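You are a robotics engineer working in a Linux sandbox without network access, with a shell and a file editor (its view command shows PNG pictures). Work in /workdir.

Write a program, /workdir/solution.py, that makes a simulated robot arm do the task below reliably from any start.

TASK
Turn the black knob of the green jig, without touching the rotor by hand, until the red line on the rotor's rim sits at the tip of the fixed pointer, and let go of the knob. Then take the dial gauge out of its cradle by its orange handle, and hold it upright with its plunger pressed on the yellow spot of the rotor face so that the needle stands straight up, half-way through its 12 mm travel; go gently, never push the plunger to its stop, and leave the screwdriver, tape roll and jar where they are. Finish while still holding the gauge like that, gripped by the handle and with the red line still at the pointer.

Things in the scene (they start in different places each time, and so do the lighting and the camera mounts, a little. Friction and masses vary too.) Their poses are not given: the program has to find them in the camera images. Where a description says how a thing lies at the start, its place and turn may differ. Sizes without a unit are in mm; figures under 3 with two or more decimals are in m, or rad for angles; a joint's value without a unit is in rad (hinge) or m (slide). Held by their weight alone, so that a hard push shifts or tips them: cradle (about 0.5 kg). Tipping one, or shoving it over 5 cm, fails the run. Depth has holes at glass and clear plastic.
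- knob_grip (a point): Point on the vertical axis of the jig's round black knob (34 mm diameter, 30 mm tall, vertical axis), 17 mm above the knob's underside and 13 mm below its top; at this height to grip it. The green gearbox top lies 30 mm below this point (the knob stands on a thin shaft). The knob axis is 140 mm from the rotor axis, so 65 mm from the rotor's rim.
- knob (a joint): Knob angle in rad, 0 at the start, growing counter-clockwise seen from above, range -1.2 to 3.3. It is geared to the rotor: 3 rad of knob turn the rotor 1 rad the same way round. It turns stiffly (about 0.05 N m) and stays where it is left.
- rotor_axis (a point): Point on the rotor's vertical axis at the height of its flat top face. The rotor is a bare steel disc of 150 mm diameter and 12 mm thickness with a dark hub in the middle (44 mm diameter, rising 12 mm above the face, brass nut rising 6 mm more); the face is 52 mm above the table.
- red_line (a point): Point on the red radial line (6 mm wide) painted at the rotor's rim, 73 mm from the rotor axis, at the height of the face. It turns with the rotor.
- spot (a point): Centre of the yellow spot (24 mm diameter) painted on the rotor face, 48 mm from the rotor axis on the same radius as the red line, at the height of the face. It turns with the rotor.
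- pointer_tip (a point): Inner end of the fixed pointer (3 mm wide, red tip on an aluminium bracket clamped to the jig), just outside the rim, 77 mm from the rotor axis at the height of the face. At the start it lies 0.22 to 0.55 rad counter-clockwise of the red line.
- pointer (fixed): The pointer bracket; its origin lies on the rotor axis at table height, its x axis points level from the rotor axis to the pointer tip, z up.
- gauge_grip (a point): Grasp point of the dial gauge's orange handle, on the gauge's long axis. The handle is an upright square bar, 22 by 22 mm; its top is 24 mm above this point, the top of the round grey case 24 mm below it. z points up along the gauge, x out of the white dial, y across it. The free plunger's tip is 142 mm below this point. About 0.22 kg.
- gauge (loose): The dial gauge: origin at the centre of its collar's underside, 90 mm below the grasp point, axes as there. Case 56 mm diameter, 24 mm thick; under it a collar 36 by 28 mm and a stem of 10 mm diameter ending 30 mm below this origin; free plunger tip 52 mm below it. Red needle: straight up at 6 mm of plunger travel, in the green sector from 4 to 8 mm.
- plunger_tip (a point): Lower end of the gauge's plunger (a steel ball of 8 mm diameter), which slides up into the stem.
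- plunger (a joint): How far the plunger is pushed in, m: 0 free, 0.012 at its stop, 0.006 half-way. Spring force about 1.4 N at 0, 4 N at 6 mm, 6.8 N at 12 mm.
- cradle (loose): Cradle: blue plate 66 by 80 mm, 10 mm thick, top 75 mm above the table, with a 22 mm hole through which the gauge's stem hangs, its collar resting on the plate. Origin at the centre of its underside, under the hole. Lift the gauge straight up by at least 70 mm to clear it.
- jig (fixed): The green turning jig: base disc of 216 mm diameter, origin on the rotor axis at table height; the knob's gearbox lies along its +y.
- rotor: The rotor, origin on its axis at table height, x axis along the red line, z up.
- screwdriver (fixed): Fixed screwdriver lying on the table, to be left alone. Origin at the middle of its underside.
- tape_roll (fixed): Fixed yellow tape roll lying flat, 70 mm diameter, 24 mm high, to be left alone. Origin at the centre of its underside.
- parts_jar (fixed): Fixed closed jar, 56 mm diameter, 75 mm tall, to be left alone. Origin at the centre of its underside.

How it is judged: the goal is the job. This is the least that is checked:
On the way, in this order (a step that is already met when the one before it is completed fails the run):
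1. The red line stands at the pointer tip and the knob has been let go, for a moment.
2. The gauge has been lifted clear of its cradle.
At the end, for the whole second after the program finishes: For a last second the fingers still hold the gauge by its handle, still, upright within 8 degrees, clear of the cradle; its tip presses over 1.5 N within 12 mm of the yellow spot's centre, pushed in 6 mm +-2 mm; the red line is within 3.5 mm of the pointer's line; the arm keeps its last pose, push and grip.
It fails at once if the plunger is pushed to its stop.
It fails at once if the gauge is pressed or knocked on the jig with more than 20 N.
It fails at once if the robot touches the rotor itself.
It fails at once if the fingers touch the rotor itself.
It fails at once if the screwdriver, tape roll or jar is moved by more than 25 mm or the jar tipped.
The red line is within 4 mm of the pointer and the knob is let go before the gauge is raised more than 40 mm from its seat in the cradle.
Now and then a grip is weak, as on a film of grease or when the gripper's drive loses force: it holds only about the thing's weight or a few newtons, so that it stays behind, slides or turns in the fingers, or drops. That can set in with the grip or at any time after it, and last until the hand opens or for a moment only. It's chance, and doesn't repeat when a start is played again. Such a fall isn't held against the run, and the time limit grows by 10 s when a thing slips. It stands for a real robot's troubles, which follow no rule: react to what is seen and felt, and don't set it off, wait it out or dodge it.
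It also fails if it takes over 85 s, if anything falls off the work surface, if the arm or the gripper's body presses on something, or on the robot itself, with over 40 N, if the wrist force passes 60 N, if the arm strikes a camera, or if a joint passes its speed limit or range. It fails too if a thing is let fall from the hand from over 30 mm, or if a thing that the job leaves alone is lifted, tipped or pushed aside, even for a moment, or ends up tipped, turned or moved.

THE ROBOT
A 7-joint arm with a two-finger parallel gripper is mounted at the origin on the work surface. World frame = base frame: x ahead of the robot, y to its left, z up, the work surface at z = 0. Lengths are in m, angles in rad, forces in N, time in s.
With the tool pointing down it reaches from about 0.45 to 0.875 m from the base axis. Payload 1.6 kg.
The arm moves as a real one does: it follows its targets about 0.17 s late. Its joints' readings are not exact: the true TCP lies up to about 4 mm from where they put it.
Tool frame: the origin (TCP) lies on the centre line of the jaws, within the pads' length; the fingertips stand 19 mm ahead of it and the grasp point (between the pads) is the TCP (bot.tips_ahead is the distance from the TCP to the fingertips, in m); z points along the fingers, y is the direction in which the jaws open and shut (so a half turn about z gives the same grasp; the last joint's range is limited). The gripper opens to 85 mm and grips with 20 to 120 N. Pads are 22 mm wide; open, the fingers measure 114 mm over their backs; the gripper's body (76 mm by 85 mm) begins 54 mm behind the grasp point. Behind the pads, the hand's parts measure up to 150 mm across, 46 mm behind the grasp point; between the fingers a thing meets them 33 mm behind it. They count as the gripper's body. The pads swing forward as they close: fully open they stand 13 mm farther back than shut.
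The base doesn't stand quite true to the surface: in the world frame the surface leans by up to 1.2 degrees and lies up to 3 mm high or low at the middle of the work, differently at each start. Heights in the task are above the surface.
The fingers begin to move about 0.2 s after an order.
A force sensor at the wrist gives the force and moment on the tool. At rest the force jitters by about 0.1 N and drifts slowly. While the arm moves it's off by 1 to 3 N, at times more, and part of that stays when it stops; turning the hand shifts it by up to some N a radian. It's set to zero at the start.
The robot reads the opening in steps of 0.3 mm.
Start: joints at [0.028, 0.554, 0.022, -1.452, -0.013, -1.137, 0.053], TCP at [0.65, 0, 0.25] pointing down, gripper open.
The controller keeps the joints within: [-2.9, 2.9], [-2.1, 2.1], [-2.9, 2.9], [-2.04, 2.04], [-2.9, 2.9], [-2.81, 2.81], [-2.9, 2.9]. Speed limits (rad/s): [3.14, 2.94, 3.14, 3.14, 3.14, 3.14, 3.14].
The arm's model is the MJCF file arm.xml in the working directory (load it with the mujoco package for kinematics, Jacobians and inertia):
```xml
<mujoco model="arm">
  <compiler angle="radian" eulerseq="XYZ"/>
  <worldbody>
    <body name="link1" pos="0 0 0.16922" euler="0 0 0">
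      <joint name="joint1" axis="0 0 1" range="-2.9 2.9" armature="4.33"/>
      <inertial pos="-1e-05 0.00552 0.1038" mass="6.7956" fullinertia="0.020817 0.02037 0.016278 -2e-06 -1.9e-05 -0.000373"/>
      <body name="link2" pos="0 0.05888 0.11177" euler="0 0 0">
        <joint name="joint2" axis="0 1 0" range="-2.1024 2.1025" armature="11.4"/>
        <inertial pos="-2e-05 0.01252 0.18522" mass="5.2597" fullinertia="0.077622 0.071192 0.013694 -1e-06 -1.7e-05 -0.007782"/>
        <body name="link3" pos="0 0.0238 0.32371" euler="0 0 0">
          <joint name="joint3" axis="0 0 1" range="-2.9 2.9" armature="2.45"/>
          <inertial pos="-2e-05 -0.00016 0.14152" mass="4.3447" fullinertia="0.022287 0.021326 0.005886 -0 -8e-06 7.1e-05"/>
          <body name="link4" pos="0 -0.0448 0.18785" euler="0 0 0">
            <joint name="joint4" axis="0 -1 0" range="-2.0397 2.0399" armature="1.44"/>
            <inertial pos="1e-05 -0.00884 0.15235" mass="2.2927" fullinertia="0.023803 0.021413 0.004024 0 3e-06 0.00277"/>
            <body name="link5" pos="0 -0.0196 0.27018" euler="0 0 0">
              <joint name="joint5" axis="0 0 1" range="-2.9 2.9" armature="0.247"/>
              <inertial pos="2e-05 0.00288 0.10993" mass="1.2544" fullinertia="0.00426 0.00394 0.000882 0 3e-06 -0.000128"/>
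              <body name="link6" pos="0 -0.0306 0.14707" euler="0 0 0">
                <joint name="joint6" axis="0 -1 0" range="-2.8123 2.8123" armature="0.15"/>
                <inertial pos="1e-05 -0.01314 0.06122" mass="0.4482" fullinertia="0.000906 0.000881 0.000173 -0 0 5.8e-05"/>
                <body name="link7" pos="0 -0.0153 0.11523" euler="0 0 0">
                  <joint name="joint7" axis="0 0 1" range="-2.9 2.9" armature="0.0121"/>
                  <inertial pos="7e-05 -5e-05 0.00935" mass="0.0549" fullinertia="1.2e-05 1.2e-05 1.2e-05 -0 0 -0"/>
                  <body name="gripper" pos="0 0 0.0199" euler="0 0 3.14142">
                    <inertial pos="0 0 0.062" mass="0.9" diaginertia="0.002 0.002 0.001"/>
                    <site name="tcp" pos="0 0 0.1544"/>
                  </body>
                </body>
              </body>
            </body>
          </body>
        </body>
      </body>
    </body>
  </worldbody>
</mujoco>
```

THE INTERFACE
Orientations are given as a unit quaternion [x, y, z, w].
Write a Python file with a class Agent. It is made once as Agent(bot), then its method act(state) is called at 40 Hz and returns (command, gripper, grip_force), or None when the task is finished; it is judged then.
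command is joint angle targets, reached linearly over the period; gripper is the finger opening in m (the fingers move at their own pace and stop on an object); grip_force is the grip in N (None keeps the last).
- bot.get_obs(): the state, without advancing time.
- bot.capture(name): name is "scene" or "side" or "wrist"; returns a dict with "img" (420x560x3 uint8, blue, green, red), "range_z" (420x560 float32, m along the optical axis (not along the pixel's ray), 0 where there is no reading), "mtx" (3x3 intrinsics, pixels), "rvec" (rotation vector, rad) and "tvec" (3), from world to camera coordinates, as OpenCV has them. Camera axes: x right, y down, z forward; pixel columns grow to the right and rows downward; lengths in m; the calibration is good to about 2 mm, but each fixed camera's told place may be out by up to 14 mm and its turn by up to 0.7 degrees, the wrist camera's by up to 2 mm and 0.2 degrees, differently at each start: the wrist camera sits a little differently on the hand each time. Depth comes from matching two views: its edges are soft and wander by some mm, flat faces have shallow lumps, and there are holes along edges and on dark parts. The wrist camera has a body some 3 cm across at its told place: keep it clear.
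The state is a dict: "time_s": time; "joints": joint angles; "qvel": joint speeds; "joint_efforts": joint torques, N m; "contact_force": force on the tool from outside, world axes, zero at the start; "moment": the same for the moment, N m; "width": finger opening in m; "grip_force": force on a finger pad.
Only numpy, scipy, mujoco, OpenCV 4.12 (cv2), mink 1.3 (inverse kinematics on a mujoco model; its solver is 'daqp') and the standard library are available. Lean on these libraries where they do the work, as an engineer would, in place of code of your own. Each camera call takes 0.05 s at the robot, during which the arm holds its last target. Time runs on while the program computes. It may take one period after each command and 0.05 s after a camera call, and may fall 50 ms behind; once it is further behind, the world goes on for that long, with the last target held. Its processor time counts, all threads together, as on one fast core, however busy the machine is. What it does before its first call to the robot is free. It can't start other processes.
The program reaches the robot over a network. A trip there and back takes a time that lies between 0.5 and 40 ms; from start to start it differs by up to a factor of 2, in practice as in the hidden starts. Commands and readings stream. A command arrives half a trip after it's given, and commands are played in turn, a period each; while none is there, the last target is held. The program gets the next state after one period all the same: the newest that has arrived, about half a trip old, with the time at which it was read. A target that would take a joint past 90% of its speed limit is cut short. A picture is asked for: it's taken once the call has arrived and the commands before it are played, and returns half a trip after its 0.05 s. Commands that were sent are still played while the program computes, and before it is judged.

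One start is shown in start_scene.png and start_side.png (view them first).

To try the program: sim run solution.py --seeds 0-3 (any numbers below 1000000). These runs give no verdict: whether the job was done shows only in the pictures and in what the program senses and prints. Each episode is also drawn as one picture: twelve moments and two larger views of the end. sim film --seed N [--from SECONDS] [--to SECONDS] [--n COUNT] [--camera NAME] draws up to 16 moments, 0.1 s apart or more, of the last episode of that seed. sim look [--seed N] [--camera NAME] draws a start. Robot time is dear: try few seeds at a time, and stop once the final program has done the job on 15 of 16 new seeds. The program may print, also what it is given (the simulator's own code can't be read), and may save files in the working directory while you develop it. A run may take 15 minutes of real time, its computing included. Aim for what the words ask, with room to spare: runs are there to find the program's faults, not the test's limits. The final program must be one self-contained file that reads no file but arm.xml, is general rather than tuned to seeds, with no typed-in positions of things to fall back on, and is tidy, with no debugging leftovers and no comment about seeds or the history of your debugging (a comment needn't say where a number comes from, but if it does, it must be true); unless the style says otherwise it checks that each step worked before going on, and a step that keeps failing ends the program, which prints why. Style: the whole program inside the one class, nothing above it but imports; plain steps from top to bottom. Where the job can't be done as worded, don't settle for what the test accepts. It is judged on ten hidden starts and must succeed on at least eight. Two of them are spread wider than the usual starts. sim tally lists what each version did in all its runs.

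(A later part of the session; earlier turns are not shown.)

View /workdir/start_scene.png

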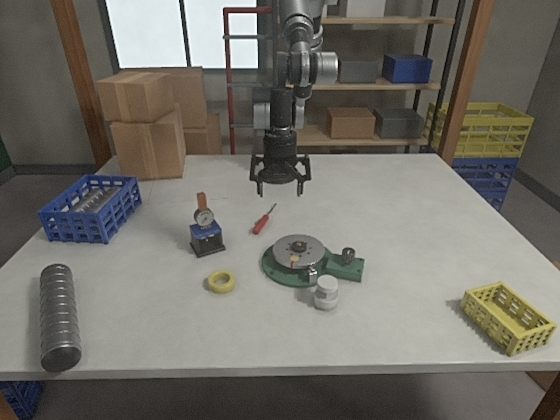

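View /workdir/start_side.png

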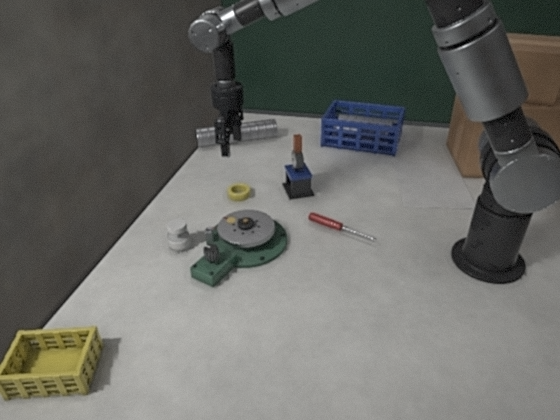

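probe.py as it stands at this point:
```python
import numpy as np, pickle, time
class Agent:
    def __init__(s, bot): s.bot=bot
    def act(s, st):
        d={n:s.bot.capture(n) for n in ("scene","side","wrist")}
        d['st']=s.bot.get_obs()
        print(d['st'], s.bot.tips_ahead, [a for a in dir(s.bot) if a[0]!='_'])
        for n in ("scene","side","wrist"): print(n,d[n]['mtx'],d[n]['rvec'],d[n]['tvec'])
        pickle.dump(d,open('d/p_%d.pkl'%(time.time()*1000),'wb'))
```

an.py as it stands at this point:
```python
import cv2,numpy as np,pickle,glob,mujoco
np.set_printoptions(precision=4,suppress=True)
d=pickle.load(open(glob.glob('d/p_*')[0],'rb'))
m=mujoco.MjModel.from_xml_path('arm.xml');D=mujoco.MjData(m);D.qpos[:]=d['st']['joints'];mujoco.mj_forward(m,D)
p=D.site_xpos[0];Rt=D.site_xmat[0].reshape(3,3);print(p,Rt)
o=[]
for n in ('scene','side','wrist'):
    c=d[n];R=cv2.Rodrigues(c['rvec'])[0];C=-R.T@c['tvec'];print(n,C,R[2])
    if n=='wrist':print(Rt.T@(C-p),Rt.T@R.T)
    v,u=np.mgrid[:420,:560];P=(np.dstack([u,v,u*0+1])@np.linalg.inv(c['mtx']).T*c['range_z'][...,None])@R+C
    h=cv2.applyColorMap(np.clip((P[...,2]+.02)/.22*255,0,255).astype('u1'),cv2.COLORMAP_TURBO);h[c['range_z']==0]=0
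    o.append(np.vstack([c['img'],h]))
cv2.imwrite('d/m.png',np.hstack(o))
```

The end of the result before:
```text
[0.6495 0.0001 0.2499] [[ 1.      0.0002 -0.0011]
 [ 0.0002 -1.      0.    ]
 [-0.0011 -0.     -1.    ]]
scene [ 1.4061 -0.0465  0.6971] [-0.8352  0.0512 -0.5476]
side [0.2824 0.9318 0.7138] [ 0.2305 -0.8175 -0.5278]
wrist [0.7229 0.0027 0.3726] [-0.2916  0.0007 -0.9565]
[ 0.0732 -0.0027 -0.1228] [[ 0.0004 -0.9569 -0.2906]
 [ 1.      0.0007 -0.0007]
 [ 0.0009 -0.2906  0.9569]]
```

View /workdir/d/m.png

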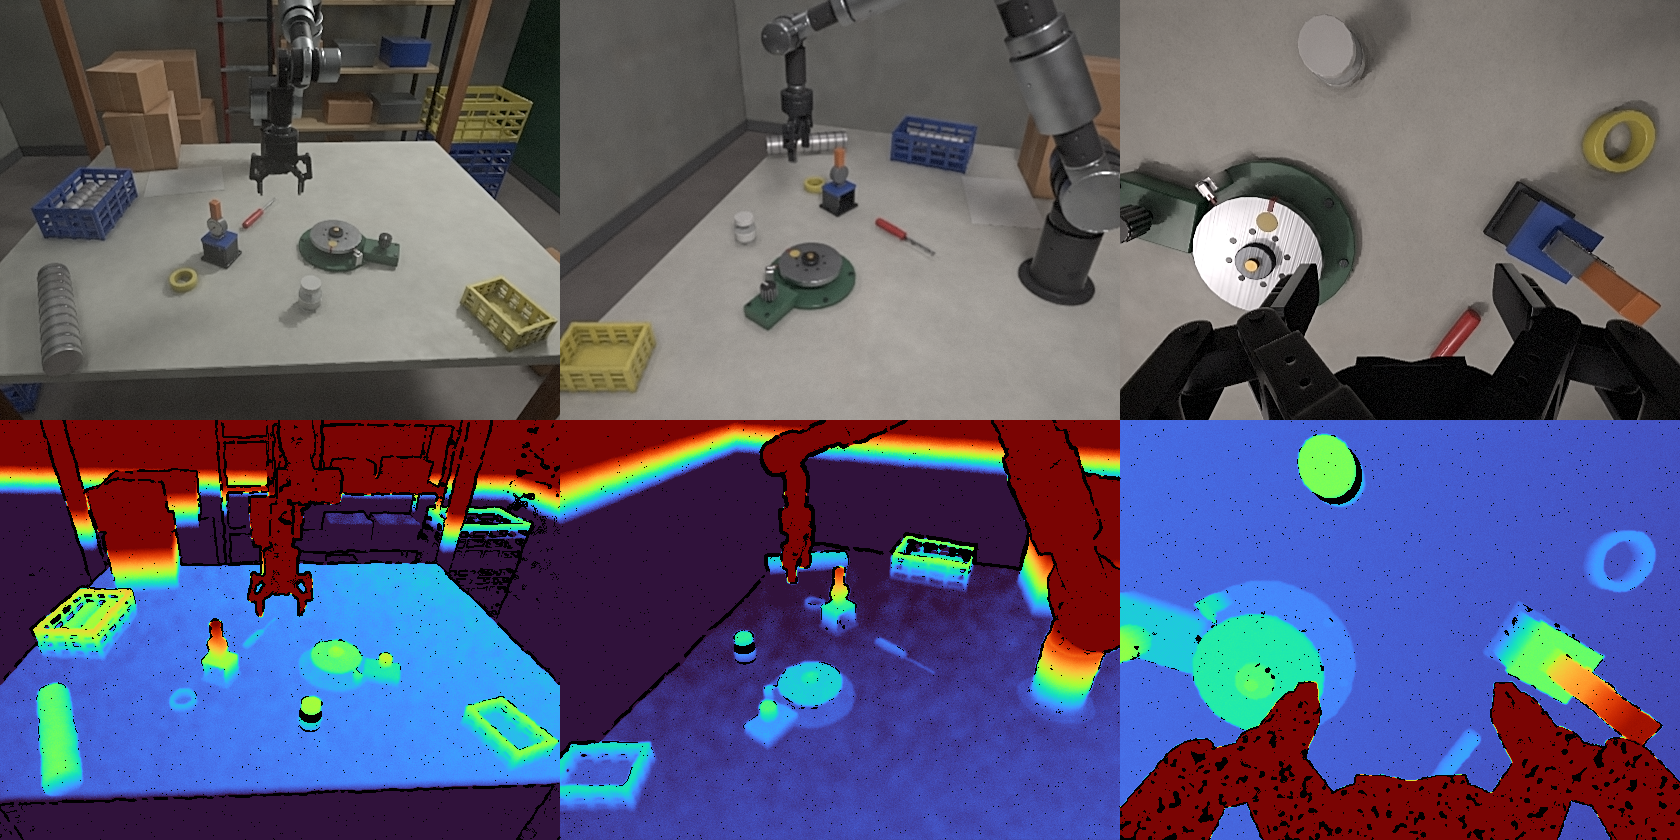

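```bash
cd /workdir; cat > probe.py <<'E'
import pickle, time
import cv2, mink, mujoco
import numpy as np
from scipy.spatial.transform import Rotation
class Agent:
    DT=0.025
    def __init__(self, bot):
        self.bot=bot
        self.model=mujoco.MjModel.from_xml_path("arm.xml")
        self.ik=mink.Configuration(self.model); self.fk=mink.Configuration(self.model)
        self.reach=mink.FrameTask("tcp","site",1.0,0.5)
        self.posture=mink.PostureTask(self.model,[1e-4,1e-4,5e-3,1e-4,5e-3,1e-4,1e-4],gain=0.05)
        self.limits=[mink.ConfigurationLimit(self.model)]
        self.steps=self.run(); self.log=[]; self.tr=[]
    def act(self, st):
        self.state=st
        r=next(self.steps,None)
        self.tr.append((st,self.pos.copy(),self.tcp()[0]))
        if r is None: pickle.dump((self.log,self.tr),open('d/q_%d.pkl'%(time.time()*1000),'wb'))
        return r
    def tcp(self):
        self.fk.update(self.state['joints']); T=self.fk.get_transform_frame_to_world('tcp','site')
        return T.translation(),T.rotation().as_matrix()
    def command(self):
        self.reach.set_target(mink.SE3.from_rotation_and_translation(mink.SO3.from_matrix(self.rot),self.pos))
        for _ in range(3):
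            self.ik.integrate_inplace(mink.solve_ik(self.ik,[self.reach,self.posture],1.0,'daqp',damping=1e-6,limits=self.limits),1.0)
        return self.ik.q.copy(),self.opening,40
    def move(self,p,yaw):
        R=Rotation.from_euler('z',yaw).as_matrix()@np.diag([1,-1,-1.])
        p0,R0=self.pos,self.rot; rv=Rotation.from_matrix(R@R0.T).as_rotvec()
        n=int(max(.6,np.linalg.norm(p-p0)/.2,np.linalg.norm(rv))/self.DT)
        for i in range(1,n+21):
            s=min(1,i/n); s=s**3*(10-15*s+6*s*s)
            self.pos=p0+s*(p-p0); self.rot=Rotation.from_rotvec(s*rv).as_matrix()@R0
            yield self.command()
    def look(self,n):
        c=self.bot.capture(n); self.log.append((n,dict(c),self.tcp()))
        R=cv2.Rodrigues(c['rvec'])[0];C=-R.T@c['tvec']
        p,Rt=self.tcp()
        if n=='wrist': print(np.round(Rt.T@(C-p),4),np.round(Rotation.from_matrix(Rt.T@R.T).as_rotvec(),4),np.round(p-self.pos,4),np.round(self.state['contact_force'],2))
        v,u=np.mgrid[:420,:560];P=(np.dstack([u,v,u*0+1])@np.linalg.inv(c['mtx']).T*c['range_z'][...,None])@R+C
        return cv2.cvtColor(c['img'],cv2.COLOR_BGR2HSV),P
    def run(self):
        self.ik.update(self.state['joints']); self.posture.set_target(np.array([0,.55,0,-1.45,0,-1.14,0]))
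        self.pos,self.rot=self.tcp(); self.opening=.085
        self.look('side');self.look('wrist')
        hsv,P=self.look('scene'); H,S,V=cv2.split(hsv)
        w=(P[...,0]>.35)&(P[...,0]<.95)&(abs(P[...,1])<.45)&(P[...,2]>-.05)&(P[...,2]<.25)
        jig=np.median(P[w&(H>55)&(H<90)&(S>70)],0); g=np.median(P[w&(H>5)&(H<18)&(S>130)&(P[...,2]>.12)],0)
        print(jig,g)
        for p,y in (([jig[0]-.05,jig[1],.2],0),([jig[0]-.04,jig[1],.14],0),([jig[0],jig[1]+.1,.14],-.7),([jig[0],jig[1]+.1,.14],.7),([jig[0],jig[1],.27],0),([g[0]+.03,g[1],.27],0),([g[0]-.01,g[1],.24],0)):
            yield from self.move(np.array(p),y); self.look('wrist')
E
sim run probe.py --seeds 0-2; python -c "
import cv2,numpy as np,pickle,glob
r=[]
for f in sorted(glob.glob('d/q_*')):
    L,_=pickle.load(open(f,'rb')); r.append(np.hstack([L[i][1]['img'] for i in (4,5,8)]))
cv2.imwrite('d/m.png',np.vstack(r))"
```

View /workdir/d/m.png

```text
seed 0: stopped at 0.16 s: the program stopped with an error, or used up its computing time (0.16 s)
  peaks (forces smoothed over 0.04 s; joint_speed as a share of its limit): {'wrist_N': 0.01, 'joint_speed': 0.0}
  printed:
    numpy/_core/fromnumeric.py:3860: RuntimeWarning: Mean of empty slice.
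      return _methods._mean(a, axis=axis, dtype=dtype,
    numpy/_core/_methods.py:136: RuntimeWarning: invalid value encountered in divide
      ret = um.true_divide(
    Traceback (most recent call last):
    ValueError: expected 7 finite numbers
    [ 0.0732 -0.0027 -0.1228] [-0.2307 -0.232   1.5578] [0. 0. 0.] [0. 0. 0.]
    [nan nan nan] [ 0.60000461 -0.17511628  0.19915288]
seed 1: ran (12.39 s)
  peaks (forces smoothed over 0.04 s; joint_speed as a share of its limit): {'wrist_N': 1.21, 'joint_speed': 0.62}
  printed:
    [ 0.0732 -0.0027 -0.1229] [-0.2307 -0.232   1.5578] [0. 0. 0.] [0. 0. 0.]
    [0.50190857 0.12583819 0.00493755] [ 0.62475527 -0.22000392  0.15832622]
    [ 0.0732 -0.0027 -0.1229] [-0.2307 -0.232   1.5578] [ 0.0002 -0.0004 -0.0002] [0.03 0.26 0.03]
    [ 0.0732 -0.0027 -0.1228] [-0.2307 -0.232   1.5578] [0.0001 0.0001 0.0004] [-0.39  0.41 -0.04]
    [ 0.0732 -0.0027 -0.1228] [-0.2307 -0.232   1.5578] [ 0.0001 -0.0007  0.0002] [-1.89 -0.36 -0.12]
    [ 0.0732 -0.0027 -0.1229] [-0.2307 -0.232   1.5578] [-0.      0.0002  0.    ] [1.1  2.03 0.03]
    [ 0.0732 -0.0027 -0.1228] [-0.2307 -0.232   1.5578] [-0.0003  0.0004 -0.0009] [-0.2   0.23  0.1 ]
    [ 0.0732 -0.0027 -0.1229] [-0.2307 -0.232   1.5578] [0.0001 0.0004 0.0003] [-0.16  0.25  0.13]
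    [ 0.0732 -0.0027 -0.1228] [-0.2307 -0.232   1.5578] [ 0.0002  0.0001 -0.0002] [0.55 0.35 0.15]
seed 2: ran (11.34 s)
  peaks (forces smoothed over 0.04 s; joint_speed as a share of its limit): {'wrist_N': 1.25, 'joint_speed': 0.61}
  printed:
    [ 0.0732 -0.0027 -0.1229] [-0.2307 -0.232   1.5578] [0. 0. 0.] [0. 0. 0.]
    [0.59429624 0.09944841 0.00561208] [ 0.59749754 -0.15562877  0.16120545]
    [ 0.0732 -0.0027 -0.1229] [-0.2307 -0.232   1.5578] [ 0.0004 -0.0008  0.    ] [ 0.11 -0.3   0.32]
    [ 0.0732 -0.0027 -0.1229] [-0.2307 -0.232   1.5578] [0.     0.     0.0001] [-0.2   0.05  0.06]
    [ 0.0732 -0.0027 -0.1229] [-0.2307 -0.232   1.5578] [ 0.0001 -0.0009  0.0004] [-0.8  -0.77  0.27]
    [ 0.0732 -0.0027 -0.1229] [-0.2307 -0.232   1.5578] [-0.      0.0001  0.    ] [-0.14  0.45  0.22]
    [ 0.0732 -0.0027 -0.1229] [-0.2307 -0.232   1.5578] [-0.0002  0.0005 -0.0009] [ 0.22 -0.28 -0.11]
    [ 0.0732 -0.0027 -0.1229] [-0.2307 -0.232   1.5578] [0.0001 0.0008 0.0002] [ 0.25 -0.29  0.17]
    [ 0.0732 -0.0027 -0.1229] [-0.2307 -0.232   1.5578] [ 0.0002 -0.0001 -0.0001] [ 0.05 -0.06  0.03]
seed 1 drawn, picture: /workdir/pics/film_4_1.png
seed 2 drawn, picture: /workdir/pics/film_4_2.png
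3 run
```

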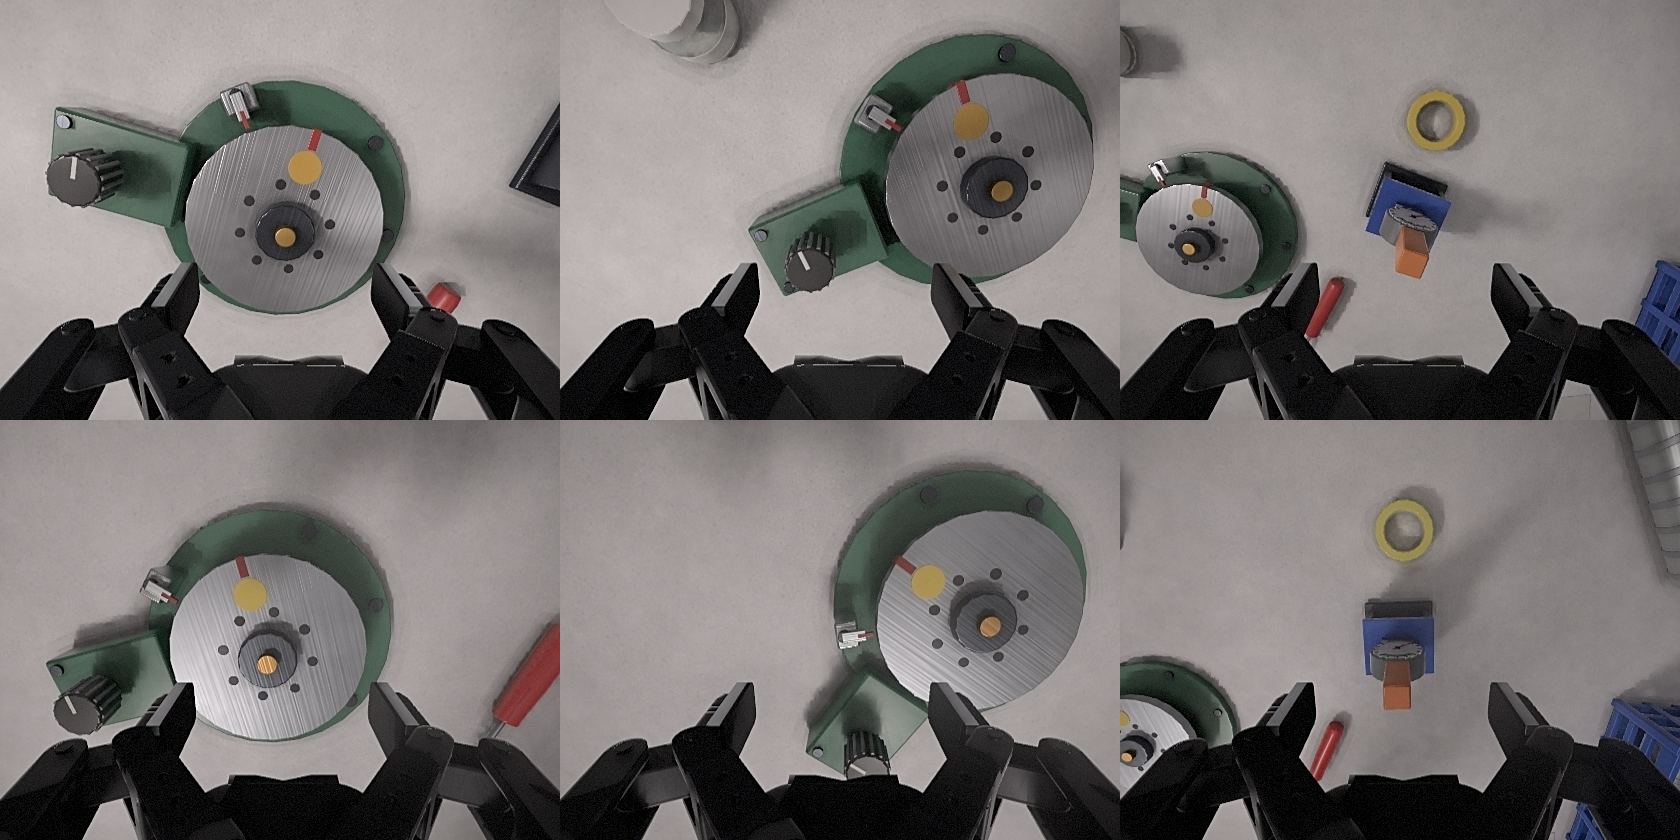

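```bash
cd /workdir; cat > an.py <<'E'
import cv2,numpy as np,pickle,glob
np.set_printoptions(precision=4,suppress=True,linewidth=200)
def cloud(c):
    R=cv2.Rodrigues(c['rvec'])[0];C=-R.T@c['tvec']
    v,u=np.mgrid[:420,:560];return (np.dstack([u,v,u*0+1])@np.linalg.inv(c['mtx']).T*c['range_z'][...,None])@R+C,C
def plane(P):
    p=P[(P[...,0]>.35)&(P[...,0]<.95)&(abs(P[...,1])<.45)&(abs(P[...,2])<.07)]
    A=np.c_[p[:,0]-.6,p[:,1],np.ones(len(p))];k=np.array([0,0,np.median(p[:,2])])
    for t in (.02,.01,.005,.003,.003):
        m=abs(A@k-p[:,2])<t;k=np.linalg.lstsq(A[m],p[m,2],rcond=None)[0]
    return k,np.std(A[m]@k-p[m,2])
if __name__=='__main__':
  d=pickle.load(open(glob.glob('d/p_*')[0],'rb'))
  LL=[[(n,d[n],0) for n in ('side','wrist','scene')]]+[pickle.load(open(f,'rb'))[0] for f in sorted(glob.glob('d/q_*'))]
  for L in LL:
    print()
    for n,c,_ in L:
        P,C=cloud(c);k,s=plane(P);h=P[...,2]-k[0]*(P[...,0]-.6)-k[1]*P[...,1]-k[2]
        hsv=cv2.cvtColor(c['img'],cv2.COLOR_BGR2HSV);H,S,V=cv2.split(hsv)
        w=(P[...,0]>.35)&(P[...,0]<.95)&(abs(P[...,1])<.4)&(h<.21)&(h>-.02)
        g=w&(H>50)&(H<95)&(S>35);o=w&(H>3)&(H<20)&(S>90)&(h>.13)
        f=w&(abs(h-.052)<.006)
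        print(n,C,k,round(s,4),'face',np.median(h[f]).round(4),'green',g.sum(),np.median(hsv[g],0) if g.any() else 0,'or',o.sum(),(np.median(hsv[o],0),np.percentile(h[o],85).round(4)) if o.any() else 0)
  r=[]
  for L in LL[1:]:
    c=L[9][1];a=cv2.resize(c['img'][170:330,200:360],None,fx=3,fy=3,interpolation=cv2.INTER_CUBIC)
    row=[a]
    for i,lo,hi in ((4,0,.1),(8,.0,.2)):
        P,C=cloud(L[i][1]);k,s=plane(P);h=P[...,2]-k[0]*(P[...,0]-.6)-k[1]*P[...,1]-k[2]
        row.append(cv2.resize(cv2.applyColorMap(np.clip((h-lo)/(hi-lo)*255,0,255).astype('u1'),cv2.COLORMAP_TURBO),(640,480)))
        if i==4: print(np.histogram(h,np.arange(.06,.11,.002)))
    r.append(np.hstack(row))
  cv2.imwrite('d/m.png',np.vstack(r))
E
python an.py
```

View /workdir/d/m.png

```text

side [0.2824 0.9318 0.7138] [-0.0113  0.0162 -0.0131] 0.0014 face 0.0521 green 2785 [72. 63. 78.] or 149 (array([ 10., 136., 139.]), np.float64(0.184))
wrist [0.7229 0.0027 0.3726] [0.0027 0.0143 0.0033] 0.0008 face 0.0521 green 6056 [67. 45. 49.] or 2246 (array([ 11., 161., 121.]), np.float64(0.1892))
scene [ 1.4061 -0.0465  0.6971] [-0.0079  0.0199  0.0163] 0.0013 face 0.053 green 447 [65. 38. 76.] or 143 (array([ 11., 111., 117.]), np.float64(0.1865))

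side [0.2778 0.9517 0.7509] [ 0.0115  0.018  -0.0059] 0.0014 face 0.052 green 2113 [71. 61. 75.] or 121 (array([ 10., 128., 133.]), np.float64(0.181))
wrist [0.7229 0.0027 0.3726] [ 0.0074  0.0126 -0.0007] 0.0008 face 0.0522 green 9191 [71. 61. 62.] or 2140 (array([ 10., 160., 138.]), np.float64(0.1889))
scene [ 1.4202 -0.0355  0.6751] [ 0.0045  0.0254 -0.0097] 0.0014 face 0.0517 green 1645 [69. 66. 60.] or 145 (array([ 10., 124., 107.]), np.float64(0.1854))
wrist [0.6178 0.1013 0.3229] [ 0.0074  0.0134 -0.0003] 0.0008 face 0.0521 green 12792 [70. 58. 74.] or 3 (array([ 10., 109.,   7.]), np.float64(0.1957))
wrist [0.6275 0.1021 0.263 ] [ 0.0074  0.0135 -0.0004] 0.0007 face 0.0521 green 17058 [70. 57. 80.] or 13 (array([ 10., 153.,   5.]), np.float64(0.1923))
wrist [0.652  0.1533 0.2633] [ 0.0068  0.0142 -0.0006] 0.0007 face 0.0521 green 19067 [71. 64. 74.] or 20 (array([ 12.5, 128. ,   4. ]), np.float64(0.1932))
wrist [0.6485 0.2488 0.2629] [ 0.0077  0.0142 -0.0006] 0.0007 face 0.0521 green 16993 [71. 63. 77.] or 3 (array([ 15., 255.,   2.]), np.float64(0.182))
wrist [0.6675 0.1026 0.3918] [ 0.0074  0.0132 -0.0005] 0.0008 face 0.0521 green 8888 [70. 59. 67.] or 10 (array([  9., 107.,  86.]), np.float64(0.1404))
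wrist [ 0.7008 -0.1521  0.3931] [ 0.0071  0.0116 -0.0009] 0.0008 face 0.0521 green 6048 [70. 58. 50.] or 1241 (array([ 10., 139., 153.]), np.float64(0.1892))
wrist [ 0.6609 -0.153   0.3627] [ 0.0071  0.0116 -0.0008] 0.0008 face 0.0521 green 5470 [70. 59. 48.] or 1279 (array([ 10., 152., 155.]), np.float64(0.1894))

side [0.2938 0.954  0.719 ] [-0.0232 -0.0042 -0.0075] 0.0014 face 0.0517 green 2446 [74. 63. 75.] or 84 (array([  9., 119., 105.]), np.float64(0.1812))
wrist [0.7229 0.0027 0.3722] [-0.0138  0.0002 -0.0005] 0.0008 face 0.0521 green 2073 [68. 40. 62.] or 1338 (array([  8., 130., 110.]), np.float64(0.1732))
scene [ 1.4227 -0.0571  0.6346] [-0.0146  0.0047 -0.0103] 0.0013 face 0.0513 green 1130 [66. 51. 63.] or 140 (array([ 10. , 135.5,  95. ]), np.float64(0.187))
wrist [0.5254 0.128  0.3226] [-0.014   0.0014 -0.0005] 0.0008 face 0.0521 green 6903 [69. 44. 84.] or 1 (array([ 10., 255.,   3.]), np.float64(0.2056))
wrist [0.5351 0.1285 0.2633] [-0.0141  0.0016 -0.0006] 0.0007 face 0.0521 green 11281 [69. 46. 75.] or 16 (array([ 15. , 118.5,   4.5]), np.float64(0.1944))
wrist [0.5596 0.1798 0.263 ] [-0.0128  0.0023 -0.0009] 0.0007 face 0.0521 green 7751 [68. 41. 73.] or 17 (array([ 15., 170.,   4.]), np.float64(0.2036))
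wrist [0.5561 0.2752 0.2629] [-0.0151  0.0011 -0.0009] 0.0007 face 0.0521 green 12737 [70. 54. 72.] or 30 (array([ 15. , 130.5,   8. ]), np.float64(0.1987))
wrist [0.5751 0.1289 0.3918] [-0.0138  0.0012 -0.0005] 0.0008 face 0.0521 green 3437 [69. 42. 78.] or 0 0
wrist [ 0.728  -0.2168  0.3931] [-0.0142 -0.0011 -0.0004] 0.0008 face 0.0521 green 3683 [69. 57. 50.] or 1140 (array([  9. , 134. , 116.5]), np.float64(0.1892))
wrist [ 0.6882 -0.2172  0.3626] [-0.0142 -0.0011 -0.0003] 0.0008 face 0.052 green 4107 [70. 61. 48.] or 1459 (array([  8., 137., 134.]), np.float64(0.1892))
(array([ 197, 1161, 1223,  150,  282,  260,  138,  277, 1767,  227,    4,    5,    3,    5,    4,    3,    2,    3,    5,    6,    5,    5,    4,    4]), array([0.06 , 0.062, 0.064, 0.066, 0.068, 0.07 , 0.072, 0.074, 0.076, 0.078, 0.08 , 0.082, 0.084, 0.086, 0.088, 0.09 , 0.092, 0.094, 0.096, 0.098, 0.1  , 0.102, 0.104, 0.106, 0.108]))
(array([ 200, 1186, 1194,  153,  266,  248,  137,  241, 1279,   79,    3,    6,    3,    1,    3,    3,    5,    4,    3,    1,    3,    1,    7,    5]), array([0.06 , 0.062, 0.064, 0.066, 0.068, 0.07 , 0.072, 0.074, 0.076, 0.078, 0.08 , 0.082, 0.084, 0.086, 0.088, 0.09 , 0.092, 0.094, 0.096, 0.098, 0.1  , 0.102, 0.104, 0.106, 0.108]))
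```

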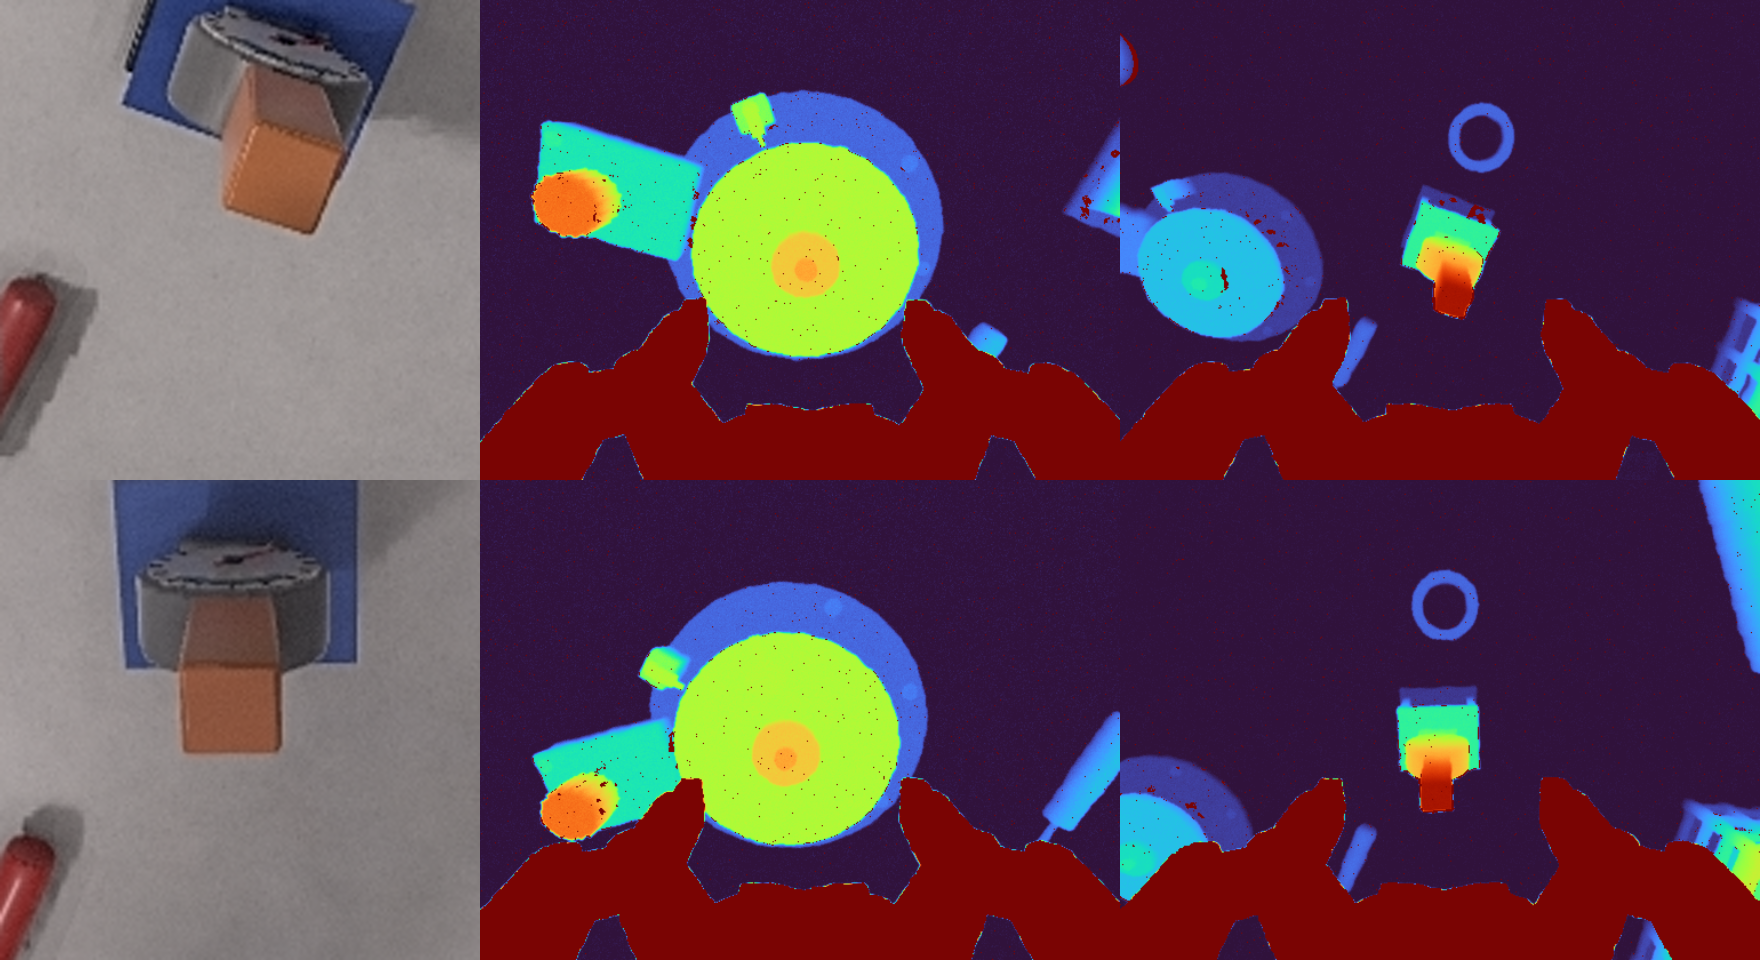

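```bash
cd /workdir; cat > solution.py <<'E'
from types import SimpleNamespace

import cv2
import mink
import mujoco
import numpy as np
from scipy.optimize import least_squares
from scipy.spatial.transform import Rotation


class Agent:
    """Turns the rotor's red line to the pointer, then holds the dial gauge on the yellow spot.

    The steps are generators that yield one command per period. Poses are 4x4 matrices in
    the table's frame (the world frame, levelled to the surface). The gauge's frame is that
    of its grasp point.
    """

    PERIOD = 0.025
    DOWN = np.diag([1.0, -1.0, -1.0, 1.0])
    TRAVEL_HEIGHT = 0.26

    FACE_HEIGHT = 0.052
    ROTOR_RADIUS = 0.075
    SPOT_RADIUS = 0.048
    KNOB_DISTANCE = 0.140
    KNOB_TOP = 0.077
    GEARBOX_TOP = 0.034
    GEAR_RATIO = 3.0

    TIP = np.array([0.0, 0.0, -0.142])
    HALF_TRAVEL = 0.006

    class Failure(Exception):
        """A step cannot be done; the message says why."""

    def __init__(self, bot):
        cv2.setNumThreads(1)
        self.bot = bot
        self.model = mujoco.MjModel.from_xml_path("arm.xml")
        self.arm = mink.Configuration(self.model)
        self.reach = mink.FrameTask("tcp", "site", position_cost=1.0, orientation_cost=0.5)
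        self.posture = mink.PostureTask(self.model, [0, 0, 5e-3, 0, 1e-3, 0, 0], gain=0.02)
        self.posture.set_target(np.zeros(7))
        self.limits = [mink.ConfigurationLimit(self.model, min_distance_from_limits=0.03)]
        self.table = np.eye(4)
        self.opening, self.squeeze = 0.085, 40.0
        self.state = self.joints = self.target = None
        self.steps = self.run()

    def act(self, state):
        self.state = state
        try:
            return next(self.steps, None)
        except self.Failure as why:
            print(f"Stopped: {why}")
            return None

    # ---- The job ----

    def run(self):
        self.joints = np.array(self.state["joints"])
        self.table = self.fit_table(self.look("wrist"))
        self.target = self.tool_pose(self.joints)
        jig_place, handle_place = self.find_roughly()
        jig = yield from self.survey_jig(jig_place, 0.22)
        jig = yield from self.align_line(jig)
        yield from self.move(self.raised(self.target, self.TRAVEL_HEIGHT))
        yield from self.move(self.pose([*handle_place[:2], self.TRAVEL_HEIGHT]) @ self.DOWN)
        yield from self.settle()
        gauge = self.see_gauge(self.look("wrist"), handle_place)
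        print("gauge", gauge)
        yaw = self.bearing(gauge[:, 0])
        yield from self.move(self.pose(gauge[:3, 3] + [0, 0, 0.06], yaw) @ self.DOWN)
        yield from self.settle()
        gauge = self.see_gauge(self.look("wrist"), handle_place)
        print("gauge", gauge)
        gauge = self.pose(gauge[:3, 3], self.bearing(gauge[:, 0]))
        self.opening = 0.05
        yield from self.move(gauge @ self.DOWN, 0.1)
        yield from self.settle()
        yield from self.grip(60.0)
        self.look("wrist")
        yield from self.move(self.pose([0, 0, 0.085]) @ self.target, 0.1)
        yield from self.settle()
        self.look("wrist")
        yield from self.move(self.pose(jig.spot + [0, 0, 0.142 + 0.05], yaw) @ self.DOWN)
        yield from self.settle()
        self.look("wrist")
        yield from self.move(self.pose(jig.spot + [0, 0, 0.142 + 0.005], yaw) @ self.DOWN, 0.08)
        yield from self.settle()
        self.look("wrist")
        for d in (0.007, 0.002, 0.002, 0.002):
            yield from self.move(self.pose([0, 0, -d]) @ self.target, 0.006)
            yield from self.settle()
            yield from self.wait(0.4)
            self.look("wrist")
            self.look("scene")

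    def survey_jig(self, place, height):
        """Looks at the jig from above, with the fingers out of the way of the rotor."""
        yaw = self.bearing(place)
        distance = max(np.hypot(*place[:2]) - 0.045, 0.46)
        yield from self.move(self.pose([*distance * self.heading(yaw)[:2], height], yaw) @ self.DOWN)
        yield from self.settle()
        return self.see_jig(self.look("wrist"), place)

    def align_line(self, jig):
        for turns in range(6):
            jig = yield from self.survey_jig(jig.axis, 0.16)
            print(f"Red line {jig.gap * self.ROTOR_RADIUS * 1000:.1f} mm from the pointer")
            if abs(jig.gap) * self.ROTOR_RADIUS < 0.0012:
                return jig
            if turns < 5:
                yield from self.turn_knob(jig.knob, self.GEAR_RATIO * jig.gap)
        raise self.Failure("the red line does not come to the pointer")

    def turn_knob(self, top, angle):
        yaw = self.bearing(top) - angle / 2
        self.opening = 0.06
        yield from self.move(self.pose(top + [0, 0, 0.045], yaw) @ self.DOWN)
        yield from self.settle()
        top = self.see_knob(self.look("wrist"), top)
        yield from self.move(self.pose(top - [0, 0, 0.011], yaw) @ self.DOWN, 0.08)
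        yield from self.settle()
        unloaded = self.force()
        yield from self.grip(40.0)
        if abs(self.state["width"] - 0.034) < 0.005:
            for share in self.ramp(max(abs(angle) / 0.8, 0.5)):
                self.target = self.pose(self.target[:3, 3], yaw + share * angle) @ self.DOWN
                self.give_way(unloaded)
                yield self.command()
            yield from self.settle()
        yield from self.release(0.06)
        yield from self.move(self.raised(self.target, 0.125), 0.12)
        self.opening = 0.085

    # ---- Moving ----

    def move(self, goal, speed=0.2):
        """Moves the tool in a straight line at the given mean speed."""
        start = self.target
        shift, turn = self.difference(start, goal)
        for share in self.ramp(max(np.linalg.norm(shift) / speed, np.linalg.norm(turn) / 0.9, 0.4)):
            self.target = self.displaced(start, share * shift, share * turn)
            yield self.command()

    def wait(self, seconds):
        for _ in range(round(seconds / self.PERIOD)):
            yield self.command()

    def settle(self):
        yield from self.wait(0.3)
        for _ in range(20):
            if np.abs(self.state["qvel"]).max() < 0.01:
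                return
            yield self.command()

    def grip(self, squeeze):
        """Closes the fingers, letting the hand centre itself on what they meet."""
        unloaded = self.force()
        self.opening, self.squeeze = 0.0, squeeze
        widths = []
        while len(widths) < 24 or (np.ptp(widths[-10:]) > 0.0005 and len(widths) < 100):
            widths.append(self.state["width"])
            self.give_way(unloaded)
            yield self.command()

    def release(self, opening):
        self.opening = opening
        for _ in range(80):
            yield self.command()
            if self.state["width"] > opening - 0.004:
                return
        raise self.Failure("the fingers do not open")

    def give_way(self, unloaded):
        push = (self.force() - unloaded)[:2]
        excess = push - np.clip(push, -2.0, 2.0)
        self.target[:2, 3] += np.clip(2e-4 * excess, -0.005, 0.005) * self.PERIOD

    def command(self):
        step = self.solve(self.joints, self.target) - self.joints
        self.joints = self.joints + step / max(1.0, np.abs(step).max() / (2.2 * self.PERIOD))
        return self.joints, self.opening, self.squeeze

    def solve(self, joints, pose):
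        self.arm.update(joints)
        self.reach.set_target(mink.SE3.from_matrix(self.table @ pose))
        for _ in range(3):
            step = mink.solve_ik(self.arm, [self.reach, self.posture], 1.0, "daqp", 1e-6, limits=self.limits)
            self.arm.integrate_inplace(step, 1.0)
        return self.arm.q

    def tool_pose(self, joints):
        self.arm.update(joints)
        return np.linalg.inv(self.table) @ self.arm.get_transform_frame_to_world("tcp", "site").as_matrix()

    def force(self):
        return np.array(self.state["contact_force"])

    # ---- Seeing ----

    def look(self, camera):
        """Takes a picture; gives each pixel's colour, ray and point (NaN without depth)."""
        shot = self.bot.capture(camera)
        extrinsic = self.displaced(np.eye(4), np.ravel(shot["tvec"]), np.ravel(shot["rvec"]))
        place = np.linalg.inv(extrinsic @ self.table)
        depth = np.where(shot["range_z"] > 0, shot["range_z"], np.nan)
        rows, columns = np.indices(depth.shape)
        rays = np.dstack([columns, rows, np.ones(depth.shape)]) @ (place[:3, :3] @ np.linalg.inv(shot["mtx"])).T
        hue, saturation, value = cv2.split(cv2.cvtColor(cv2.GaussianBlur(shot["img"], (3, 3), 0), cv2.COLOR_BGR2HSV))
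        return SimpleNamespace(image=shot["img"], hue=hue, saturation=saturation, value=value, depth=depth,
                               eye=place[:3, 3], rays=rays, points=place[:3, 3] + rays * depth[..., None])

    def fit_table(self, view):
        """The pose of the surface as this picture has it."""
        points = view.points[::4, ::4]
        points = points[self.in_work_area(points) & (np.abs(points[..., 2]) < 0.07)]
        terms = np.c_[points[:, :2], np.ones(len(points))]
        plane = np.array([0.0, 0.0, np.median(points[:, 2])])
        for band in (0.02, 0.01, 0.005, 0.003, 0.003):
            on = np.abs(terms @ plane - points[:, 2]) < band
            plane = np.linalg.lstsq(terms[on], points[on, 2], rcond=None)[0]
        return self.displaced(np.eye(4), [0, 0, plane[2]], [plane[1], -plane[0], 0])

    def find_roughly(self):
        green, orange = [], []
        for camera in ("scene", "side"):
            view = self.look(camera)
            points = self.into(self.fit_table(view), view.points)
            near, height = self.in_work_area(points), points[..., 2]
            green.append(points[near & self.coloured(view, 50, 95, 30) & (np.abs(height - 0.022) < 0.018)])
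            orange.append(points[near & self.coloured(view, 5, 17, 80) & (np.abs(height - 0.165) < 0.03)])
        return np.median(np.vstack(green), axis=0), np.median(np.vstack(orange), axis=0)

    def see_jig(self, view, place):
        """The rotor's axis, the spot, the knob's top and the angle from red line to pointer."""
        height = view.points[..., 2]
        face = self.largest((np.abs(height - self.FACE_HEIGHT) < 0.004) & (self.spread(view.points, place) < 0.17),
                            2000, "the rotor")
        level = np.median(height[face])
        flat = self.at_height(view, level)
        axis = np.append(self.fit_circle(flat, face, self.ROTOR_RADIUS), level)

        radius = self.spread(flat, axis)
        spot = self.largest(self.coloured(view, 12, 38, 50) & (np.abs(radius - self.SPOT_RADIUS) < 0.015),
                            100, "the yellow spot")
        spot = flat[spot].mean(axis=0)
        along, across, _ = np.moveaxis(self.into(self.pose(axis, self.bearing(spot - axis)), flat), -1, 0)
        angle = np.arctan2(across, along)
        red = self.coloured(view, 168, 9, 60)
        line = self.largest(red & (np.abs(along - 0.068) < 0.005) & (np.abs(across) < 0.007), 10, "the red line")
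        pointer = self.largest(red & (np.abs(radius - 0.082) < 0.005) & (np.abs(angle) < 1.2) & ~(height < 0.02),
                               3, "the pointer")

        gearbox = self.largest(self.coloured(view, 50, 95, 20) & (np.abs(height - self.GEARBOX_TOP) < 0.004)
                               & (self.spread(view.points, axis) < 0.2), 200, "the gearbox")
        toward_knob = self.heading(self.bearing(view.points[gearbox].mean(axis=0) - axis))
        knob = self.see_knob(view, axis + self.KNOB_DISTANCE * toward_knob)
        return SimpleNamespace(axis=axis, spot=spot, knob=knob, gap=angle[pointer].mean() - angle[line].mean())

    def see_knob(self, view, place):
        """The centre of the knob's top."""
        height = view.points[..., 2]
        near = self.spread(view.points, place) < 0.04
        level = np.median(height[self.largest(near & (np.abs(height - self.KNOB_TOP) < 0.004), 100, "the knob")])
        top = self.largest(near & (np.abs(height - level) < 0.002), 100, "the knob")
        return np.append(self.fit_circle(self.at_height(view, level), top, 0.017), level)

    def see_gauge(self, view, place):
        near = self.spread(view.points, place) < 0.06
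        handle = self.largest(self.coloured(view, 4, 17, 80) & near, 100, "the gauge's handle")
        top = view.points[handle & (view.points[..., 2] > np.percentile(view.points[handle][:, 2], 90) - 0.002)]
        points = view.points[near & (view.points[..., 2] > 0.085) & (view.points[..., 2] < 0.195)]
        fits = [self.fit_gauge(points, self.pose(top.mean(axis=0) - [0, 0, 0.024], yaw)) for yaw in (-1, 0, 1)]
        return min(fits, key=lambda fit: fit[1])[0]

    def fit_gauge(self, points, guess):
        """The gauge pose near the guess that best explains the points, and its mean cost."""
        points = points[::1 + len(points) // 900]

        def misfit(change):
            return self.gauge_distance(self.into(self.displaced(guess, change[:3], change[3:]), points))

        fit = least_squares(misfit, np.zeros(6), loss="soft_l1", f_scale=0.001, x_scale=[1, 1, 1, 20, 20, 20], max_nfev=20)
        fit = least_squares(misfit, fit.x, loss="cauchy", f_scale=0.001, x_scale=[1, 1, 1, 20, 20, 20], max_nfev=15)
        return self.displaced(guess, fit.x[:3], fit.x[3:]), fit.cost / len(points)

    @staticmethod
    def gauge_distance(points):
        """Signed distance of points in the gauge's frame from its handle, case, collar and stem."""
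        def solid(*excess):
            return np.linalg.norm(np.maximum(excess, 0), axis=0) + np.minimum(np.max(excess, axis=0), 0)

        x, y, z = np.moveaxis(points, -1, 0)
        return np.min([solid(abs(x) - 0.011, abs(y) - 0.011, abs(z + 0.003) - 0.027),
                       solid(abs(x) - 0.012, np.hypot(y, z + 0.052) - 0.028),
                       solid(abs(x) - 0.014, abs(y) - 0.018, abs(z + 0.084) - 0.006),
                       solid(np.hypot(x, y) - 0.005, abs(z + 0.115) - 0.027)], axis=0)

    @staticmethod
    def fit_circle(flat, mask, radius):
        """The centre of the circle of known radius that follows the mask's outline."""
        outline = max(cv2.findContours(mask.astype(np.uint8), cv2.RETR_EXTERNAL, cv2.CHAIN_APPROX_NONE)[0], key=len)
        edge = flat[outline[:, 0, 1], outline[:, 0, 0], :2]
        centre = edge.mean(axis=0)
        for scale in (0.005, 0.001):
            centre = least_squares(lambda c: np.linalg.norm(edge - c, axis=1) - radius, centre,
                                   loss="cauchy", f_scale=scale).x
        return centre

    def largest(self, mask, least, name):
        """The mask's largest connected patch, which must have at least so many pixels."""
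        count, labels, stats, _ = cv2.connectedComponentsWithStats(mask.astype(np.uint8))
        areas = stats[1:, cv2.CC_STAT_AREA]
        if count < 2 or areas.max() < least:
            raise self.Failure(f"cannot see {name}")
        return labels == 1 + areas.argmax()

    @staticmethod
    def coloured(view, first_hue, last_hue, saturation):
        in_range = (view.hue.astype(int) - first_hue) % 180 <= (last_hue - first_hue) % 180
        return in_range & (view.saturation > saturation) & (view.value > 25)

    @staticmethod
    def at_height(view, height):
        """Where each pixel's ray meets a level plane."""
        return view.eye + view.rays * (height - view.eye[2]) / view.rays[..., 2:]

    @staticmethod
    def in_work_area(points):
        distance = np.hypot(points[..., 0], points[..., 1])
        return (distance > 0.35) & (distance < 0.95) & (np.abs(points[..., 1]) < points[..., 0])

    # ---- Geometry ----

    def ramp(self, seconds):
        """A minimum-jerk rise from 0 to 1, one value per period."""
        time = np.linspace(0, 1, int(np.ceil(seconds / self.PERIOD)) + 1)[1:]
        return time ** 3 * (10 - 15 * time + 6 * time ** 2)

    def pose(self, position, yaw=0.0):
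        return self.displaced(np.eye(4), position, [0, 0, yaw])

    def raised(self, pose, height):
        return self.pose([0, 0, height - pose[2, 3]]) @ pose

    @staticmethod
    def displaced(pose, shift, turn):
        """The pose shifted, and turned about its own origin by a rotation vector."""
        result = pose.copy()
        result[:3, :3] = Rotation.from_rotvec(turn).as_matrix() @ pose[:3, :3]
        result[:3, 3] += shift
        return result

    @staticmethod
    def difference(start, goal):
        return goal[:3, 3] - start[:3, 3], Rotation.from_matrix(goal[:3, :3] @ start[:3, :3].T).as_rotvec()

    @staticmethod
    def into(frame, points):
        return (points - frame[:3, 3]) @ frame[:3, :3]

    @staticmethod
    def spread(points, centre):
        """Level distance of points from a centre."""
        return np.hypot(points[..., 0] - centre[0], points[..., 1] - centre[1])

    @staticmethod
    def bearing(vector):
        return np.arctan2(vector[1], vector[0])

    @staticmethod
    def heading(yaw):
        return np.array([np.cos(yaw), np.sin(yaw), 0.0])
E
cat > off.py <<'E'
import pickle,glob,numpy as np,time,cv2
from solution import Agent
from scipy.spatial.transform import Rotation
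np.set_printoptions(precision=4,suppress=True,linewidth=200)
class B:
    def capture(s,n): return s.c
b=B();A=Agent(b)
def V(e): b.c=e[1]; return A.look(e[0])
def show(T): return np.r_[T[:3,3]*1000,Rotation.from_matrix(T[:3,:3]).as_euler('xyz',degrees=True)].round(1)
if __name__=='__main__':
  for f in sorted(glob.glob('d/q_*')):
    L,_=pickle.load(open(f,'rb'));A.table=np.eye(4);A.table=A.fit_table(V(L[1]))
    pl=L[7][2][0]
    for i in range(3,8):
        t=time.time()
        try: print(A.see_jig(V(L[i]),pl),time.time()-t)
        except A.Failure as e: print(e)
    for i in (1,8,9):
        t=time.time();print(show(A.see_gauge(V(L[i]),L[9][2][0])),time.time()-t)
E
python off.py
cat > tail.txt <<'E'


import pickle as _pk, time as _tm
_Base = Agent
class Agent(_Base):
    def __init__(self, bot):
        self.L=[]; self.T=[]; me=self
        class W:
            tips_ahead=bot.tips_ahead
            def capture(s,n):
                c=bot.capture(n); me.L.append((n,dict(c),dict(me.state))); return c
            def get_obs(s): return bot.get_obs()
        super().__init__(W()); self.name='d/r_%d.pkl'%(_tm.time()*1000); np.set_printoptions(precision=4,suppress=True,linewidth=200)
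    def act(self, st):
        try: r=super().act(st)
        except Exception:
            import traceback; print(traceback.format_exc()); r=None
        self.T.append((dict(st),self.target.copy(),self.opening))
        if r is None:
            _pk.dump((self.L,self.T,self.table),open(self.name,'wb')); print(self.name, round(st['time_s'],1))
        return r
E
```

```text
namespace(axis=array([0.5481, 0.0989, 0.0526]), spot=array([0.5948, 0.0849, 0.0526]), knob=array([0.5906, 0.232 , 0.0775]), gap=np.float64(0.6284865102675381)) 0.056349754333496094
namespace(axis=array([0.5485, 0.0991, 0.0525]), spot=array([0.5947, 0.0852, 0.0525]), knob=array([0.5908, 0.2316, 0.0775]), gap=np.float64(0.6348050289078778)) 0.04773426055908203
namespace(axis=array([0.5483, 0.1031, 0.0524]), spot=array([0.5938, 0.0874, 0.0524]), knob=array([0.5901, 0.2346, 0.0775]), gap=np.float64(0.6475736286393211)) 0.04921698570251465
cannot see the yellow spot
namespace(axis=array([0.5492, 0.099 , 0.0524]), spot=array([0.5947, 0.0856, 0.0524]), knob=array([0.5909, 0.2318, 0.0773]), gap=np.float64(0.6373154779555612)) 0.05098104476928711
[ 592.2 -158.6  164.9   -0.    -1.   -19.1] 0.08351373672485352
[ 594.7 -159.3  164.6   -0.2   -0.7  -18.5] 0.056853294372558594
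[ 594.5 -159.9  164.9    0.    -0.8  -19. ] 0.07056331634521484
namespace(axis=array([0.4494, 0.1364, 0.0523]), spot=array([0.4968, 0.1499, 0.0523]), knob=array([0.4157, 0.2725, 0.0772]), gap=np.float64(0.7350202590377645)) 0.04749774932861328
namespace(axis=array([0.4494, 0.1381, 0.0522]), spot=array([0.4966, 0.15  , 0.0522]), knob=array([0.4158, 0.2716, 0.0772]), gap=np.float64(0.7485783158685934)) 0.056743621826171875
namespace(axis=array([0.4506, 0.1405, 0.0518]), spot=array([0.4968, 0.1513, 0.0518]), knob=array([0.4158, 0.2736, 0.0768]), gap=np.float64(0.7616092748926182)) 0.047852516174316406
namespace(axis=array([0.4494, 0.1372, 0.052 ]), spot=array([0.4941, 0.149 , 0.052 ]), knob=array([0.414 , 0.2713, 0.0771]), gap=np.float64(0.7682858205402243)) 0.05072832107543945
cannot see the pointer
[ 604.9 -214.   164.7   -0.1   -0.8    1.1] 0.07298874855041504
[ 607.7 -214.2  165.1   -0.5   -0.8    0.9] 0.0603184700012207
[ 607.5 -215.4  165.2    0.3   -0.6    1.3] 0.06463766098022461
```

```bash
cd /workdir; python - <<'E'
s=open('solution.py').read()
s=s.replace("survey_jig(jig_place, 0.22)","survey_jig(jig_place, 0.19)").replace("survey_jig(jig.axis, 0.16)","survey_jig(jig.axis, 0.14)").replace("np.abs(angle) < 1.2","np.abs(angle) < 1.5")
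open('solution.py','w').write(s)
E
cat solution.py tail.txt > dev.py; sim run dev.py --seeds 0-2
```

```text
seed 0: ran (29.17 s)
  peaks (forces smoothed over 0.04 s; joint_speed as a share of its limit): {'wrist_N': 10.32, 'joint_speed': 0.55}
  printed:
    Red line 63.9 mm from the pointer
    Red line 0.9 mm from the pointer
    gauge [[ 0.8482  0.5296 -0.0132  0.5943]
     [-0.5295  0.8483  0.0099 -0.1684]
     [ 0.0165 -0.0014  0.9999  0.1659]
     [ 0.      0.      0.      1.    ]]
    gauge [[ 0.8449  0.5348 -0.012   0.5947]
     [-0.5348  0.845   0.0077 -0.1678]
     [ 0.0142 -0.0001  0.9999  0.1657]
     [ 0.      0.      0.      1.    ]]
    d/r_1799215173375.pkl 27.8
seed 1: ran (29.07 s)
  peaks (forces smoothed over 0.04 s; joint_speed as a share of its limit): {'wrist_N': 18.06, 'joint_speed': 0.65}
  printed:
    Red line 56.6 mm from the pointer
    Red line 0.3 mm from the pointer
    gauge [[ 0.9998 -0.0174 -0.0137  0.6075]
     [ 0.0175  0.9998  0.0066 -0.2145]
     [ 0.0136 -0.0068  0.9999  0.1652]
     [ 0.      0.      0.      1.    ]]
    gauge [[ 0.9998 -0.0173 -0.0118  0.6075]
     [ 0.0174  0.9998  0.0109 -0.2146]
     [ 0.0117 -0.0111  0.9999  0.1651]
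     [ 0.      0.      0.      1.    ]]
    d/r_1799215173375.pkl 27.7
seed 2: ran (26.52 s)
  peaks (forces smoothed over 0.04 s; joint_speed as a share of its limit): {'wrist_N': 10.5, 'joint_speed': 0.57}
  printed:
    Red line 47.4 mm from the pointer
    Red line 0.6 mm from the pointer
    gauge [[ 0.9473  0.32   -0.015   0.5945]
     [-0.32    0.9474  0.0042 -0.1598]
     [ 0.0155  0.0009  0.9999  0.1649]
     [ 0.      0.      0.      1.    ]]
    gauge [[ 0.948   0.3177 -0.0168  0.5948]
     [-0.3179  0.9481 -0.0065 -0.1595]
     [ 0.0139  0.0115  0.9998  0.1648]
     [ 0.      0.      0.      1.    ]]
    d/r_1799215173375.pkl 25.1
seed 0 drawn, picture: /workdir/pics/film_7_0.png
seed 1 drawn, picture: /workdir/pics/film_7_1.png
seed 2 drawn, picture: /workdir/pics/film_7_2.png
3 run
```

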